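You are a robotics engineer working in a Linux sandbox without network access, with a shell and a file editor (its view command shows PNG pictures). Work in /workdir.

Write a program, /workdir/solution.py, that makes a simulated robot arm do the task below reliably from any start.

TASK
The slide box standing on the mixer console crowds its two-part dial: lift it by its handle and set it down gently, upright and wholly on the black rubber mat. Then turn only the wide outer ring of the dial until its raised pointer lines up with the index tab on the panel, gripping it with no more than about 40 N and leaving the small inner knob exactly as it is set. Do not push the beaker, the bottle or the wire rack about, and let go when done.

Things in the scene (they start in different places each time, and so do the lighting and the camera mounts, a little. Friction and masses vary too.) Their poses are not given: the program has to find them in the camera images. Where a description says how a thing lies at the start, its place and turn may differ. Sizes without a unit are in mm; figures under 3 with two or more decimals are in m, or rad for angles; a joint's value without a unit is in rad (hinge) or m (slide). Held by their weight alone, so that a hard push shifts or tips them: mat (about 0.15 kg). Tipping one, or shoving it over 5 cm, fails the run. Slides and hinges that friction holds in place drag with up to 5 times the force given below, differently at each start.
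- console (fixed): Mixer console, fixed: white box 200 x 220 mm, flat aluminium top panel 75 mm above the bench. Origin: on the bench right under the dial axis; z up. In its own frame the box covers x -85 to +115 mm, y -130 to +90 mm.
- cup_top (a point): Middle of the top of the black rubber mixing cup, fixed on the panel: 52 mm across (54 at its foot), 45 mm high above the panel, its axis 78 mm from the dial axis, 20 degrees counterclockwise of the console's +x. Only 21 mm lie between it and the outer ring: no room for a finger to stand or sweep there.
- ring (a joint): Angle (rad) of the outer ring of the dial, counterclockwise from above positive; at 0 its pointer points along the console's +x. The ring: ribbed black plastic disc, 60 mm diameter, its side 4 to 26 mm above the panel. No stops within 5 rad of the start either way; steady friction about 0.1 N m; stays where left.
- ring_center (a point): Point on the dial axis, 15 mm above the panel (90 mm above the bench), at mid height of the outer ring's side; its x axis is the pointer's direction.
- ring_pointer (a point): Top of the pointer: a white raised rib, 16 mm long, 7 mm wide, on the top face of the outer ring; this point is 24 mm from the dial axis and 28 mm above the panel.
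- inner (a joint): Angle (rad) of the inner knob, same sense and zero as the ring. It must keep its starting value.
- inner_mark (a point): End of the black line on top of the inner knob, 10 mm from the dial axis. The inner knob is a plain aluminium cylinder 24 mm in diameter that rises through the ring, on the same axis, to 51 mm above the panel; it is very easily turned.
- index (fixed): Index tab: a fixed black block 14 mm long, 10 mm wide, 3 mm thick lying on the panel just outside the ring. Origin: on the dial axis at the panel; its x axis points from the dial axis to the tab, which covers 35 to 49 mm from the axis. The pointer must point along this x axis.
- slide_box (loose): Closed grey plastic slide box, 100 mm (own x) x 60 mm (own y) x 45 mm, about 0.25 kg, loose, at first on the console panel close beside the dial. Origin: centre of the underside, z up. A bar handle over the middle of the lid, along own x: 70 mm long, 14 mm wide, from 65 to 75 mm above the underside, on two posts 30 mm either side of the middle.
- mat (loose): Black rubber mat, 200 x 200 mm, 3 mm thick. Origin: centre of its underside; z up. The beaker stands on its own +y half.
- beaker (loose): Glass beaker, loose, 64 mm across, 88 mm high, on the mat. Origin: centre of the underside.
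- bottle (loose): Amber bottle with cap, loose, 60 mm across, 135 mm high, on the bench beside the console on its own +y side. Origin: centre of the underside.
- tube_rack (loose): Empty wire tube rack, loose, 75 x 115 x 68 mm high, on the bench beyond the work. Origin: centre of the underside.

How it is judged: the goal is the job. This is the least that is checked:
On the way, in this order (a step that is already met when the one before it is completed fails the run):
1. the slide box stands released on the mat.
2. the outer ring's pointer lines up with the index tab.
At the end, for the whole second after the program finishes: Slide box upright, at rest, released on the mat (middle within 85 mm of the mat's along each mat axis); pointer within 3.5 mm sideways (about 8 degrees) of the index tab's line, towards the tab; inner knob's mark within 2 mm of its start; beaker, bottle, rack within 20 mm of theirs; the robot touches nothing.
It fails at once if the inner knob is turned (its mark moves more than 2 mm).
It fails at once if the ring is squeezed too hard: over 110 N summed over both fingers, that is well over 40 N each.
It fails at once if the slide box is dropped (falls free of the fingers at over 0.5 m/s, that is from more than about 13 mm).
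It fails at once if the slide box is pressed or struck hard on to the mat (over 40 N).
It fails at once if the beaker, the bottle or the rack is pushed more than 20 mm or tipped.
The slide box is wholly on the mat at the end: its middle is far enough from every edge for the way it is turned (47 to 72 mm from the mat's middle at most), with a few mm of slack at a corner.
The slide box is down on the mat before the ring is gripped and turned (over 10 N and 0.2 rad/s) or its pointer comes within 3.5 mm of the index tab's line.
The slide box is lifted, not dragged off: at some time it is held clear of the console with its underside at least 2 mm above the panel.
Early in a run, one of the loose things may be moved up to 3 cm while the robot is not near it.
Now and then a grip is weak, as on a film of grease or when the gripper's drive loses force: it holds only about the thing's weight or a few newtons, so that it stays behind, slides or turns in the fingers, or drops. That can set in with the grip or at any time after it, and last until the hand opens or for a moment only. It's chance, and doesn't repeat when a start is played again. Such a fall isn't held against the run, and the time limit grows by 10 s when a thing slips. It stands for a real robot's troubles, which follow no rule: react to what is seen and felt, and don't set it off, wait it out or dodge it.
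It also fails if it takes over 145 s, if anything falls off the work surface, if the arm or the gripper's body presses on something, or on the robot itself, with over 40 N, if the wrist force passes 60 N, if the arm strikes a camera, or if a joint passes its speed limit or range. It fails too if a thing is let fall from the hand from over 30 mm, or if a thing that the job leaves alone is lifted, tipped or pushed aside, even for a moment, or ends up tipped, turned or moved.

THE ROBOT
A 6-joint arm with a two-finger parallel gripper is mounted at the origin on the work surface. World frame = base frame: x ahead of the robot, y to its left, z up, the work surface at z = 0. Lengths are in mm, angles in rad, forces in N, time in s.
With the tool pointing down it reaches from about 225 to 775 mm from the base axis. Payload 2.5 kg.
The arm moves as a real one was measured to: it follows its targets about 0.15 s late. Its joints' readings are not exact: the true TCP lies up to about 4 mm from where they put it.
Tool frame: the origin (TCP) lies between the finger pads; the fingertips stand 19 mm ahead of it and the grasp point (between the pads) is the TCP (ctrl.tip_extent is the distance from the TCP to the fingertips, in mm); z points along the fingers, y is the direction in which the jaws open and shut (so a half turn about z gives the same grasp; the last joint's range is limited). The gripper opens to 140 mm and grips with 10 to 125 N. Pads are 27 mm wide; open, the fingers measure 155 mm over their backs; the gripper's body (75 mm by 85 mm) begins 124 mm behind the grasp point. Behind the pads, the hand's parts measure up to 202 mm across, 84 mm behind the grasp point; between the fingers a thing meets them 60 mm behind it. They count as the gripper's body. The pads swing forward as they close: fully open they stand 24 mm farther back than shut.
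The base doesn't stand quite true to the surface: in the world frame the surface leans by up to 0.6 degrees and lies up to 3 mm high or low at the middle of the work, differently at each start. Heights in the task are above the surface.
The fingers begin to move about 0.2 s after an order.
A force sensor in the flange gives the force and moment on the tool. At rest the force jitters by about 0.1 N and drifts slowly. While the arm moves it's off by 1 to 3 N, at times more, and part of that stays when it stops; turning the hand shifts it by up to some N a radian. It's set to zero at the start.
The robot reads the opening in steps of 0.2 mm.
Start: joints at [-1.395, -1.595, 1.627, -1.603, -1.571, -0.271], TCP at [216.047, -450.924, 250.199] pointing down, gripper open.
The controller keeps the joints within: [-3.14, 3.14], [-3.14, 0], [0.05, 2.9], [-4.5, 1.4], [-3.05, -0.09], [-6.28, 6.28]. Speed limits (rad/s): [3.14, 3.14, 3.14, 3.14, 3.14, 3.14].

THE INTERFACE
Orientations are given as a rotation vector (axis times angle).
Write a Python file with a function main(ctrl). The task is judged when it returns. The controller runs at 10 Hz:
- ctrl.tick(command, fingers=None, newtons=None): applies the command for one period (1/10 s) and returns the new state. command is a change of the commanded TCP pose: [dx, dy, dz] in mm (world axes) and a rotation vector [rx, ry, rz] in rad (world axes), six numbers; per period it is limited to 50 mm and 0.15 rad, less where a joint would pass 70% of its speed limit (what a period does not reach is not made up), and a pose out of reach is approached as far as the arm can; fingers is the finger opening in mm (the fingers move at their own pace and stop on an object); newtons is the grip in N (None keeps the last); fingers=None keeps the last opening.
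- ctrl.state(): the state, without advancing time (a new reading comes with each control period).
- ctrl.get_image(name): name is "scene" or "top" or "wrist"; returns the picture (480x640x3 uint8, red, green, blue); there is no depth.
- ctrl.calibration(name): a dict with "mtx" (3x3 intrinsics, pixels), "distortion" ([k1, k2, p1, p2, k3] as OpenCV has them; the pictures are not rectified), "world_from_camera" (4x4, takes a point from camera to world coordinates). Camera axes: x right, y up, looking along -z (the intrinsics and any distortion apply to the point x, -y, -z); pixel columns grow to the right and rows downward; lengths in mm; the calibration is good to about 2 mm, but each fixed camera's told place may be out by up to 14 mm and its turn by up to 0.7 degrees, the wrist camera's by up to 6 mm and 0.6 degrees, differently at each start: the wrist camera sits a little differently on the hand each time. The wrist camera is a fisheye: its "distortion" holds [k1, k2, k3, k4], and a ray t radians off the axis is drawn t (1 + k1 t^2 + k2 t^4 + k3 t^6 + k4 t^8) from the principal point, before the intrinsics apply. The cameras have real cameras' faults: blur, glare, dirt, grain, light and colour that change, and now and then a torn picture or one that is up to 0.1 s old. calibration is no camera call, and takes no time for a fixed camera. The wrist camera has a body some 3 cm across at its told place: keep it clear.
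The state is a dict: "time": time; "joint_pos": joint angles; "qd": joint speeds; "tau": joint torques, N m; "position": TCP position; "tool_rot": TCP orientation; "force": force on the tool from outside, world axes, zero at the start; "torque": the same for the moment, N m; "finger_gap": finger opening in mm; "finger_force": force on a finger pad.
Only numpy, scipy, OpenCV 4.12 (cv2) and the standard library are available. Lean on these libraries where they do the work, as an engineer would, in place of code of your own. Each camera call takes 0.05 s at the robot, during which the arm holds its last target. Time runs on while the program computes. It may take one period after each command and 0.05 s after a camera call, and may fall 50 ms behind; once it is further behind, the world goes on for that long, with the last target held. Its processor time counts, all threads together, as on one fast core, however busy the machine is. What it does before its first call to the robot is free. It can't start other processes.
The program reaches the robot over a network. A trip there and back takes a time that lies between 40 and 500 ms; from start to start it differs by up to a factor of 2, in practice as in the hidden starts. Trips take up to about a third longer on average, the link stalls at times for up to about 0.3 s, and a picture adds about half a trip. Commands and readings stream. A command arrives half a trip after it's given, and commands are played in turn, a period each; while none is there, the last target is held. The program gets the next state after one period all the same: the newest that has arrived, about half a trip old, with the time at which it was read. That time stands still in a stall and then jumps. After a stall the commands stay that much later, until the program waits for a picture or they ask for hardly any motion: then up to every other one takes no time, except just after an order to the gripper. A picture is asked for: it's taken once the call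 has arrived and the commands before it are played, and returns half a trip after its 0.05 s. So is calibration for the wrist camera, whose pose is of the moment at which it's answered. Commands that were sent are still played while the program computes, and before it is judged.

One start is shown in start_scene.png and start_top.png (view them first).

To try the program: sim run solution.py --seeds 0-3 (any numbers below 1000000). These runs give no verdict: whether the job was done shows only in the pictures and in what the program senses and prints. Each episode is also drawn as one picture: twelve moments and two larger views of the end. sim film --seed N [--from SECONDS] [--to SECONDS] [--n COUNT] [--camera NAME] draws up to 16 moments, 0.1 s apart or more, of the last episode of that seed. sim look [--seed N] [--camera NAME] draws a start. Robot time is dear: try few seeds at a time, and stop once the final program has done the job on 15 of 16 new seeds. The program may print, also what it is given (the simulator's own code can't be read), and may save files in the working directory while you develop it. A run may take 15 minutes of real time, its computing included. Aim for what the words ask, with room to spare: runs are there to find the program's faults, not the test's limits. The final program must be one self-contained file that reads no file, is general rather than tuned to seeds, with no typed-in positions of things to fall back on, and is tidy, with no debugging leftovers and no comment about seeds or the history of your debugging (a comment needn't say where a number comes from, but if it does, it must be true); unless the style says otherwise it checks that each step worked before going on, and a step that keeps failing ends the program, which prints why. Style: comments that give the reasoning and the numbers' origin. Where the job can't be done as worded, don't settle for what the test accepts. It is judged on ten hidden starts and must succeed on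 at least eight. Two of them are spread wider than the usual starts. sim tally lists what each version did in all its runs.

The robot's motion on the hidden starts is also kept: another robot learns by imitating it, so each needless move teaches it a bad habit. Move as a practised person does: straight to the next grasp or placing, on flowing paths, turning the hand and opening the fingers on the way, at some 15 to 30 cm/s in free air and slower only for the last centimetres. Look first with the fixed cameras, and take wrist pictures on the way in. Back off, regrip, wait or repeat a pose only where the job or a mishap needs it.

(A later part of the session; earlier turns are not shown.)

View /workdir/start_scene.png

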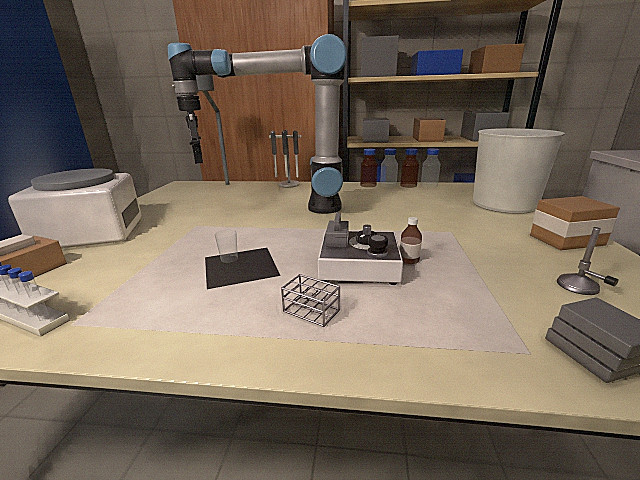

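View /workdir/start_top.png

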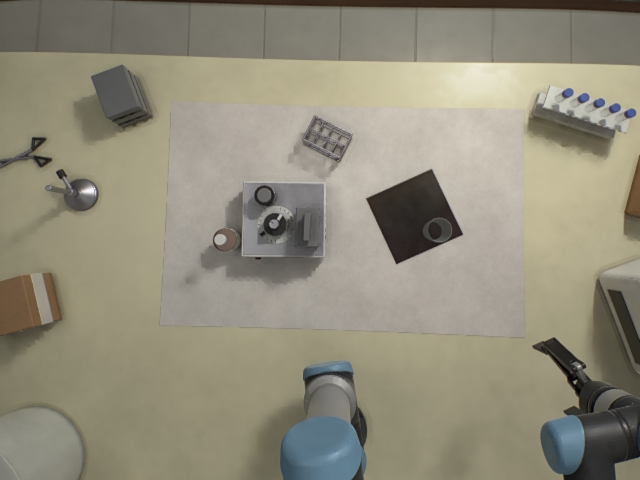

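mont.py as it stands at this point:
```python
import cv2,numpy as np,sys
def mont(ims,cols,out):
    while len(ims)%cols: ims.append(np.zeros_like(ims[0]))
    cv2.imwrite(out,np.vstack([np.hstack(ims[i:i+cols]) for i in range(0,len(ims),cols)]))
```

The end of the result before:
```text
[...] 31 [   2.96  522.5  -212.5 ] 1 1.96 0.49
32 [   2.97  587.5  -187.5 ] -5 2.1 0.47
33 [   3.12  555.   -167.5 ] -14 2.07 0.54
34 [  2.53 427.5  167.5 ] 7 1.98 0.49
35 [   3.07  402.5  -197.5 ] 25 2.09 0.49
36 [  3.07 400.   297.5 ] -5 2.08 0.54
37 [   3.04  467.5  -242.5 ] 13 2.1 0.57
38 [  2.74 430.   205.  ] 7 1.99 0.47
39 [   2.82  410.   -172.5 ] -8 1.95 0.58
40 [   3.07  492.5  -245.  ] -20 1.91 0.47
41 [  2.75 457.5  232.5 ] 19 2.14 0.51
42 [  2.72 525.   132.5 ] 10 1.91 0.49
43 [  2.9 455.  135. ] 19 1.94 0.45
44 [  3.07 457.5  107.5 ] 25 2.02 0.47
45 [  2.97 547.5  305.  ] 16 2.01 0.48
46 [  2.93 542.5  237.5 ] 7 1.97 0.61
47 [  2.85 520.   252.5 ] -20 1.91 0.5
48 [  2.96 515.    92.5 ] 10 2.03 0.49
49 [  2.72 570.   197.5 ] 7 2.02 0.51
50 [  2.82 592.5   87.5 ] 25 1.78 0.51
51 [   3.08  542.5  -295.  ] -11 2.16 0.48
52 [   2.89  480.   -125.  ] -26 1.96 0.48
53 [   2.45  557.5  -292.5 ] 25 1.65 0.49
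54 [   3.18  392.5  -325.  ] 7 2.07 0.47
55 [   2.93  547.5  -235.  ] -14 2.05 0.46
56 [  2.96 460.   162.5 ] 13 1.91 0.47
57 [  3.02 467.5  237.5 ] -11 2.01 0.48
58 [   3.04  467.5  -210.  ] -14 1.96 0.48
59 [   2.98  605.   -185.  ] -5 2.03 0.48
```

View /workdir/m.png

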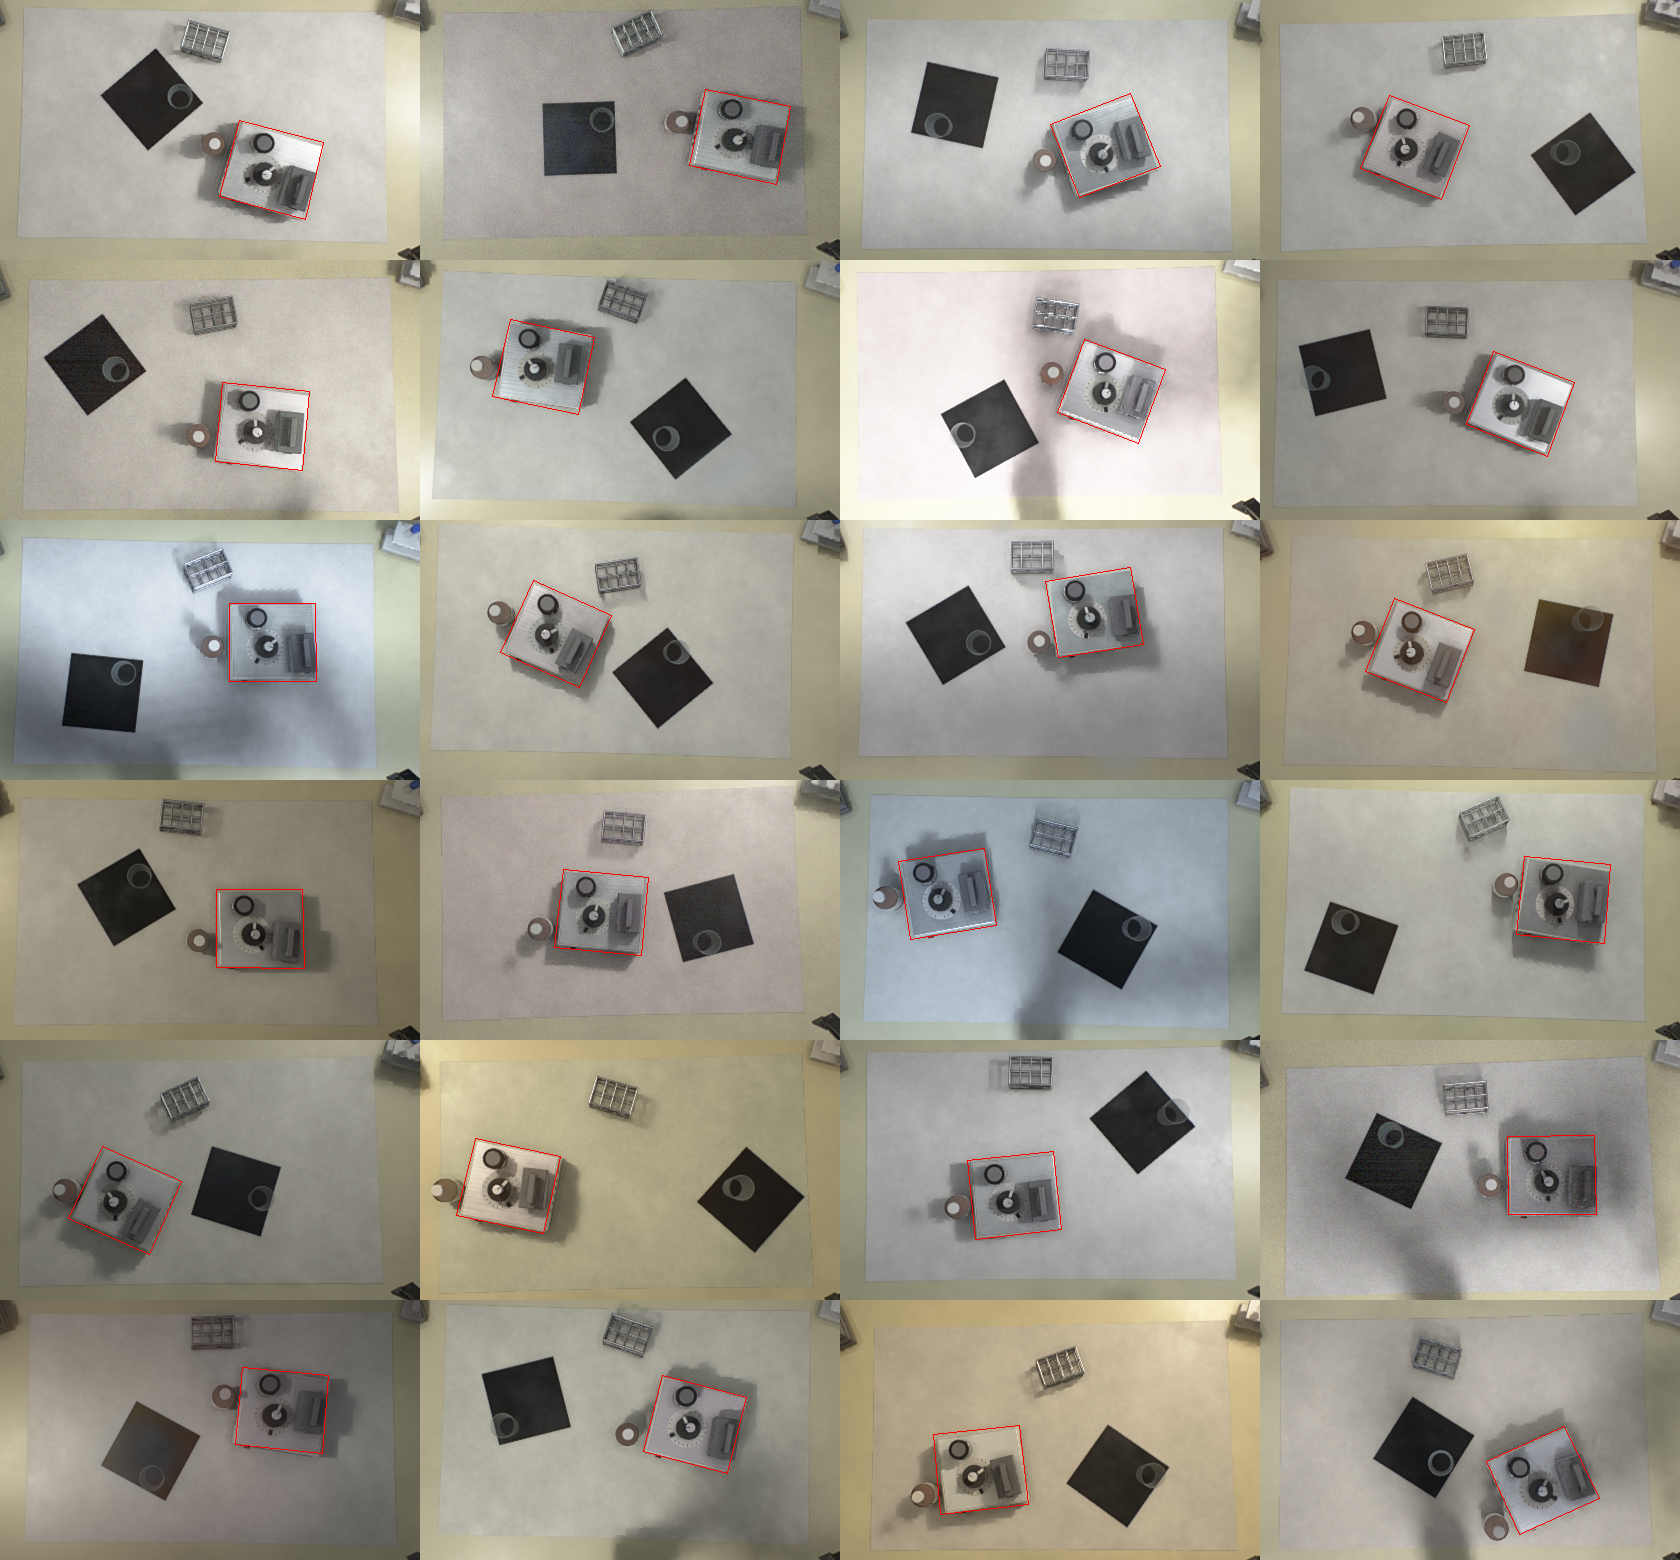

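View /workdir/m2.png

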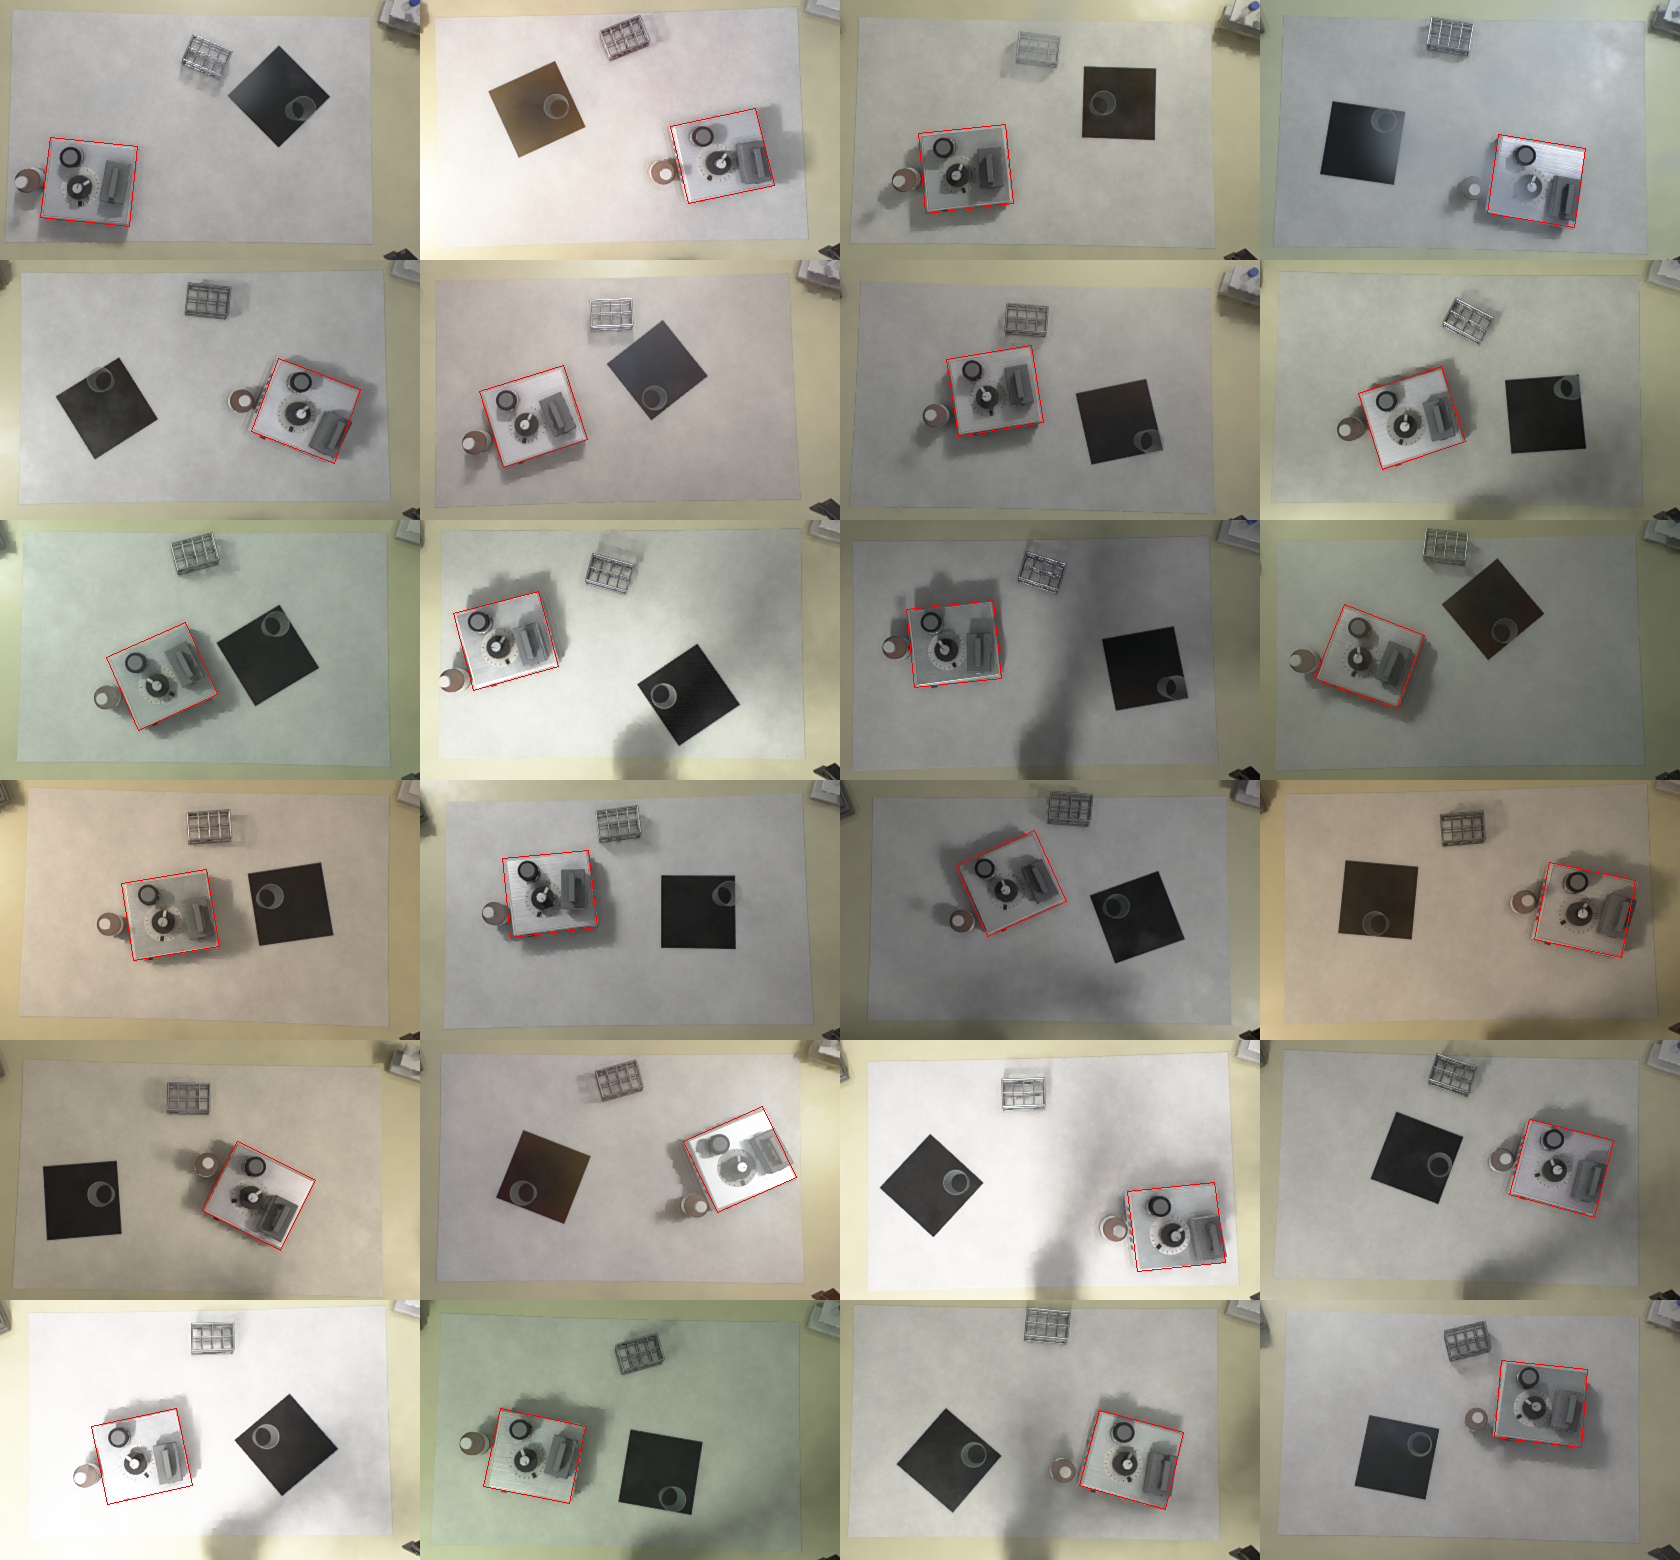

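```bash
cd /workdir; cat v0.py > probe1.py; cat >> probe1.py <<'E'
import pickle,time
def Rdown(y): return Rot.from_euler('z',y)*Rot.from_euler('x',np.pi)
def main(ctrl):
    rec=[]; log=[]
    def pic(n,tag):
        im=ctrl.get_image(n); s=ctrl.state(); rec.append(dict(n=n,tag=tag,img=im,state=s,cal=ctrl.calibration(n))); return rec[-1]
    s=ctrl.state(); cur=np.r_[s['position'],Rot.from_rotvec(s['tool_rot']).as_euler('xyz')[2]]
    def go(p,f):
        nonlocal cur
        p=np.array(p); n=int(max(np.linalg.norm(p[:3]-cur[:3])/20,abs(p[3]-cur[3])/0.08,6))+1; a=cur.copy()
        for i in list(range(1,n+1))+[n]*3:
            q=a+(p-a)*(0.5-0.5*np.cos(np.pi*i/n)); d=q-cur; cur=q
            s=ctrl.tick([*d[:3],0,0,d[3]],f); log.append((cur.copy(),s))
    r=pic('top','top'); v=View(r['img'],r['cal']); (_,x,y,a),_=find_console(v); pic('wrist','start')
    a=(a+np.pi)%(2*np.pi)-np.pi
    xs=np.arange(250,800,4.);ys=np.arange(-500,500,4.); pl=cv2.blur(v.plan(xs,ys,3.),(40,40)); l=cv2.minMaxLoc(pl)[2]; m=(xs[l[0]],ys[l[1]])
    b=np.array([x,y])+rot2(a)@[10,-85]
    go([*b,235,a],45); pic('wrist','box')
    go([*b,195,a],45); pic('wrist','box2')
    for k in (-30,70,200):
        go([x,y,175,a+np.radians(k)],80); pic('wrist','dial%d'%k)
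    go([x,y,230,a+1.5],14); pic('top','top2')
    go([*m,200,a],14); pic('wrist','mat')
    go([*m,135,a],14); pic('wrist','mat2')
    pickle.dump(dict(rec=rec,log=log,console=(x,y,a),mat=m),open('d/p1_%d.pkl'%(time.time()*1000),'wb'))
E
sim run probe1.py --seeds 0-2; python3 -c "
from mont import *; import pickle,glob
for k,f in enumerate(sorted(glob.glob('d/p1*'))):
    d=pickle.load(open(f,'rb')); mont([r['img'][...,::-1] for r in d['rec'][1:]],3,f'm{k}.png')
    for r in d['rec']: print(r['tag'],r['state']['time'],r['state']['position'].round(2),r['state']['finger_gap'],r['state']['force'].round(2))
for c,s in d['log'][:45]: print(c.round(1),s['time'],s['position'].round(1),s['finger_gap'],s['force'].round(1))
"
```

View /workdir/m0.png

View /workdir/m1.png

```text
seed 0: ran (26.71 s, 0.12 s of it while the program computed)
  peaks (forces smoothed over 0.04 s; joint_speed as a share of its limit): {'wrist_N': 0.9, 'joint_speed': 0.44}
seed 1: ran (25.37 s, 0.11 s of it while the program computed)
  peaks (forces smoothed over 0.04 s; joint_speed as a share of its limit): {'wrist_N': 0.89, 'joint_speed': 0.54}
seed 2: ran (30.19 s, 0.11 s of it while the program computed)
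  peaks (forces smoothed over 0.04 s; joint_speed as a share of its limit): {'wrist_N': 0.89, 'joint_speed': 0.43}
seed 0 drawn, picture: /workdir/pics/film_5_0.png
seed 1 drawn, picture: /workdir/pics/film_5_1.png
seed 2 drawn, picture: /workdir/pics/film_5_2.png
3 run
top 0.3583 [ 216.05 -450.92  250.2 ] 140.06 [0.23 0.01 0.02]
start 0.975 [ 216.05 -450.92  250.19] 140.06 [-0.03 -0.06 -0.16]
box 4.4917 [ 579.98 -162.81  235.  ] 44.885 [ 0.51  5.58 -0.44]
box2 6.3083 [ 579.98 -162.81  195.  ] 44.885 [0.54 5.62 0.41]
dial-30 8.1167 [535.01 -90.01 175.01] 79.9 [1.89 3.2  0.46]
dial70 11.4333 [535. -90. 175.] 79.9 [-3.04  6.78 -0.16]
dial200 15.4583 [534.99 -90.   175.  ] 79.9 [-4.16 -0.54  0.12]
top2 19.0833 [535. -90. 230.] 14.1 [-3.84  6.07 -0.24]
mat 21.7833 [538.   231.98 200.  ] 14.1 [1.01 5.42 0.11]
mat2 23.6167 [538.   232.01 135.02] 14.1 [1.15 5.52 0.44]
top 0.3833 [ 216.05 -450.92  250.2 ] 140.06 [ 0.04 -0.11 -0.08]
start 1.0583 [ 216.05 -450.92  250.2 ] 140.06 [-0.11 -0.06 -0.1 ]
box 5.2417 [526.72  61.71 235.01] 44.885 [-4.3  -0.72 -0.38]
box2 7.1333 [526.73  61.72 195.01] 44.885 [-4.37 -0.11 -0.2 ]
dial-30 9.0167 [554.99 142.48 175.  ] 79.9 [-1.11  0.06 -0.06]
dial70 12.4333 [555.   142.5  175.01] 79.9 [-6.96 -6.3  -0.3 ]
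dial200 16.5333 [555.   142.5  175.01] 79.9 [ 2.54 -9.38  0.04]
top2 20.2333 [555.   142.49 230.  ] 14.1 [-6.34 -7.64 -0.35]
mat 23.0 [ 586.   -227.99  200.  ] 14.1 [-3.7  -0.11 -0.31]
mat2 24.9083 [ 585.99 -228.    135.01] 14.1 [-4.49  0.18  0.31]
top 0.5167 [ 216.05 -450.92  250.2 ] 140.06 [-0.05 -0.13 -0.08]
start 1.3917 [ 216.05 -450.92  250.2 ] 140.06 [-0.11 -0.07  0.01]
box 6.1417 [538.49  87.84 235.  ] 44.885 [-0.17  0.46  0.37]
box2 8.4 [538.49  87.85 195.  ] 44.885 [0.26 0.7  0.41]
dial-30 10.65 [562.49 170.   175.  ] 79.9 [ 0.06 -0.4  -0.16]
dial70 14.4 [562.5 170.  175. ] 79.9 [-0.85  1.55 -0.38]
dial200 18.8583 [562.49 169.99 175.  ] 79.9 [-2.57 -0.17  0.31]
top2 22.95 [562.49 170.   230.  ] 14.1 [-1.47  1.3  -0.47]
mat 25.925 [ 641.99 -152.    200.  ] 14.1 [0.17 0.79 0.47]
mat2 28.1833 [ 641.99 -152.    135.  ] 14.1 [0.2  0.79 0.35]
[ 216.8 -449.6  250.2   -1.1] 1.975 [ 216.  -450.9  250.2] 140.06 [-0.1 -0.1 -0. ]
[ 219.2 -445.7  250.1   -1.1] 2.0583 [ 216.  -450.9  250.2] 140.06 [ 0.1 -0.1 -0.1]
[ 223.  -439.3  249.9   -1.1] 2.175 [ 216.  -450.9  250.2] 140.06 [0.1 0.  0. ]
[ 228.3 -430.4  249.6   -1.1] 2.275 [ 216.  -450.9  250.2] 140.06 [-0.1 -0.1  0.1]
[ 235.1 -419.1  249.3   -1.1] 2.375 [ 216.  -450.9  250.2] 140.06 [ 0.   0.  -0.1]
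[ 243.2 -405.5  248.9   -1.1] 2.4667 [ 216.2 -450.7  250.2] 140.06 [-0.1 -0.3 -0.3]
[ 252.6 -389.8  248.5   -1. ] 2.575 [ 217.1 -449.2  250.1] 136.065 [-0.2 -0.3 -0.1]
[ 263.3 -372.   248.    -1. ] 2.6667 [ 218.9 -446.1  250. ] 113.505 [-0.9 -0.8 -0.4]
[ 275.  -352.4  247.4   -1. ] 2.775 [ 222.7 -439.8  249.8] 86.48 [ 0.   0.1 -0.8]
[ 287.7 -331.2  246.8   -1. ] 2.875 [ 227.8 -431.4  249.6] 61.335 [-0.6 -0.4 -0.7]
[ 301.3 -308.5  246.2   -0.9] 2.9583 [ 232.9 -423.   249.4] 45.355 [-0.6 -1.  -0.1]
[ 315.6 -284.6  245.5   -0.9] 3.075 [ 241.2 -409.2  249. ] 44.885 [-0.2 -0.9 -0.2]
[ 330.5 -259.7  244.8   -0.9] 3.175 [ 249.9 -394.8  248.6] 44.885 [ 0.1 -1.4  0.2]
[ 345.8 -234.1  244.1   -0.8] 3.2667 [ 259.2 -379.5  248.2] 44.885 [-0.5 -1.  -0.1]
[ 361.5 -207.9  243.3   -0.8] 3.3583 [ 269.5 -362.5  247.8] 44.885 [-0.3 -0.7  0.5]
[ 377.3 -181.5  242.6   -0.8] 3.4667 [ 282.8 -340.5  247.2] 44.885 [-1.3 -0.4  0.6]
[ 393.1 -155.1  241.9   -0.7] 3.575 [ 297.2 -316.7  246.5] 44.885 [ 0.6 -0.1  0.6]
[ 408.7 -129.   241.1   -0.7] 3.675 [ 311.2 -293.4  245.8] 44.885 [-0.5 -1.8  0.5]
[ 424.1 -103.3  240.4   -0.7] 3.775 [ 325.9 -269.   245.1] 44.885 [-0.9  0.7  0.4]
[439.  -78.4 239.7  -0.6] 3.8667 [ 339.8 -245.9  244.5] 44.885 [-0.3 -0.4  0.9]
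[453.3 -54.5 239.   -0.6] 3.975 [ 356.6 -217.9  243.7] 44.885 [ 0.2  0.8 -0.1]
[466.8 -31.9 238.4  -0.6] 4.0583 [ 369.7 -196.2  243. ] 44.885 [ 1.5  0.  -1.4]
[479.5 -10.6 237.8  -0.5] 4.1667 [ 386.7 -167.7  242.2] 44.885 [-2.4  1.   0.5]
[491.3   8.9 237.2  -0.5] 4.2667 [ 402.4 -141.6  241.5] 44.885 [ 1.2  0.4 -0.3]
[ 5.019e+02  2.670e+01  2.367e+02 -5.000e-01] 4.375 [ 419.  -113.7  240.8] 44.885 [-0.9  0.1  0. ]
[ 5.113e+02  4.250e+01  2.363e+02 -5.000e-01] 4.4583 [431.5 -92.7 240.2] 44.885 [-0.4  1.1  0.3]
[ 5.195e+02  5.600e+01  2.359e+02 -4.000e-01] 4.575 [448.4 -64.4 239.4] 44.885 [0.2 1.1 0.2]
[ 5.262e+02  6.730e+01  2.356e+02 -4.000e-01] 4.6667 [461.  -43.2 238.8] 44.885 [0.7 0.8 1. ]
[ 5.316e+02  7.630e+01  2.353e+02 -4.000e-01] 4.7667 [473.9 -21.3 238.2] 44.885 [ 1.2  0.8 -0. ]
[ 5.354e+02  8.270e+01  2.351e+02 -4.000e-01] 4.8667 [486.   -1.  237.7] 44.885 [ 0.5  0.7 -0.1]
[ 5.377e+02  8.660e+01  2.350e+02 -4.000e-01] 4.975 [497.9  19.1 237.1] 44.885 [-0.4  0.4 -1.3]
[ 5.385e+02  8.780e+01  2.350e+02 -4.000e-01] 5.075 [507.7  35.6 236.6] 44.885 [ 0.6  0.8 -0.7]
[ 5.385e+02  8.780e+01  2.350e+02 -4.000e-01] 5.1667 [515.5  48.9 236.2] 44.885 [-0.1  0.4 -0.6]
[ 5.385e+02  8.780e+01  2.350e+02 -4.000e-01] 5.275 [523.4  62.2 235.8] 44.885 [0.6 1.  0.2]
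[ 5.385e+02  8.780e+01  2.350e+02 -4.000e-01] 5.3667 [528.8  71.3 235.5] 44.885 [-0.2  1.6 -0.4]
[ 5.385e+02  8.780e+01  2.330e+02 -4.000e-01] 6.7333 [538.5  87.8 235. ] 44.885 [-0.1  0.3  0.5]
[ 5.385e+02  8.780e+01  2.275e+02 -4.000e-01] 6.8333 [538.5  87.8 235. ] 44.885 [-0.1  0.5  0.5]
[ 5.385e+02  8.780e+01  2.195e+02 -4.000e-01] 6.9333 [538.5  87.8 235. ] 44.885 [0.  0.3 0.5]
[ 5.385e+02  8.780e+01  2.105e+02 -4.000e-01] 7.0333 [538.5  87.8 235. ] 44.885 [-0.1  0.5  0.3]
[ 5.385e+02  8.780e+01  2.025e+02 -4.000e-01] 7.1333 [538.5  87.8 235. ] 44.885 [-0.1  0.3  0.4]
[ 5.385e+02  8.780e+01  1.970e+02 -4.000e-01] 7.225 [538.5  87.8 234.7] 44.885 [-0.3  0.5  0.5]
[ 5.385e+02  8.780e+01  1.950e+02 -4.000e-01] 7.325 [538.6  87.8 232.8] 44.885 [-0.5  0.7  0.6]
[ 5.385e+02  8.780e+01  1.950e+02 -4.000e-01] 7.4333 [538.6  87.8 228. ] 44.885 [0.2 0.4 0.9]
[ 5.385e+02  8.780e+01  1.950e+02 -4.000e-01] 7.5333 [538.6  87.8 221.2] 44.885 [0.5 0.2 0.6]
[ 5.385e+02  8.780e+01  1.950e+02 -4.000e-01] 7.6333 [538.6  87.8 213. ] 44.885 [ 0.2  0.6 -0.1]
```

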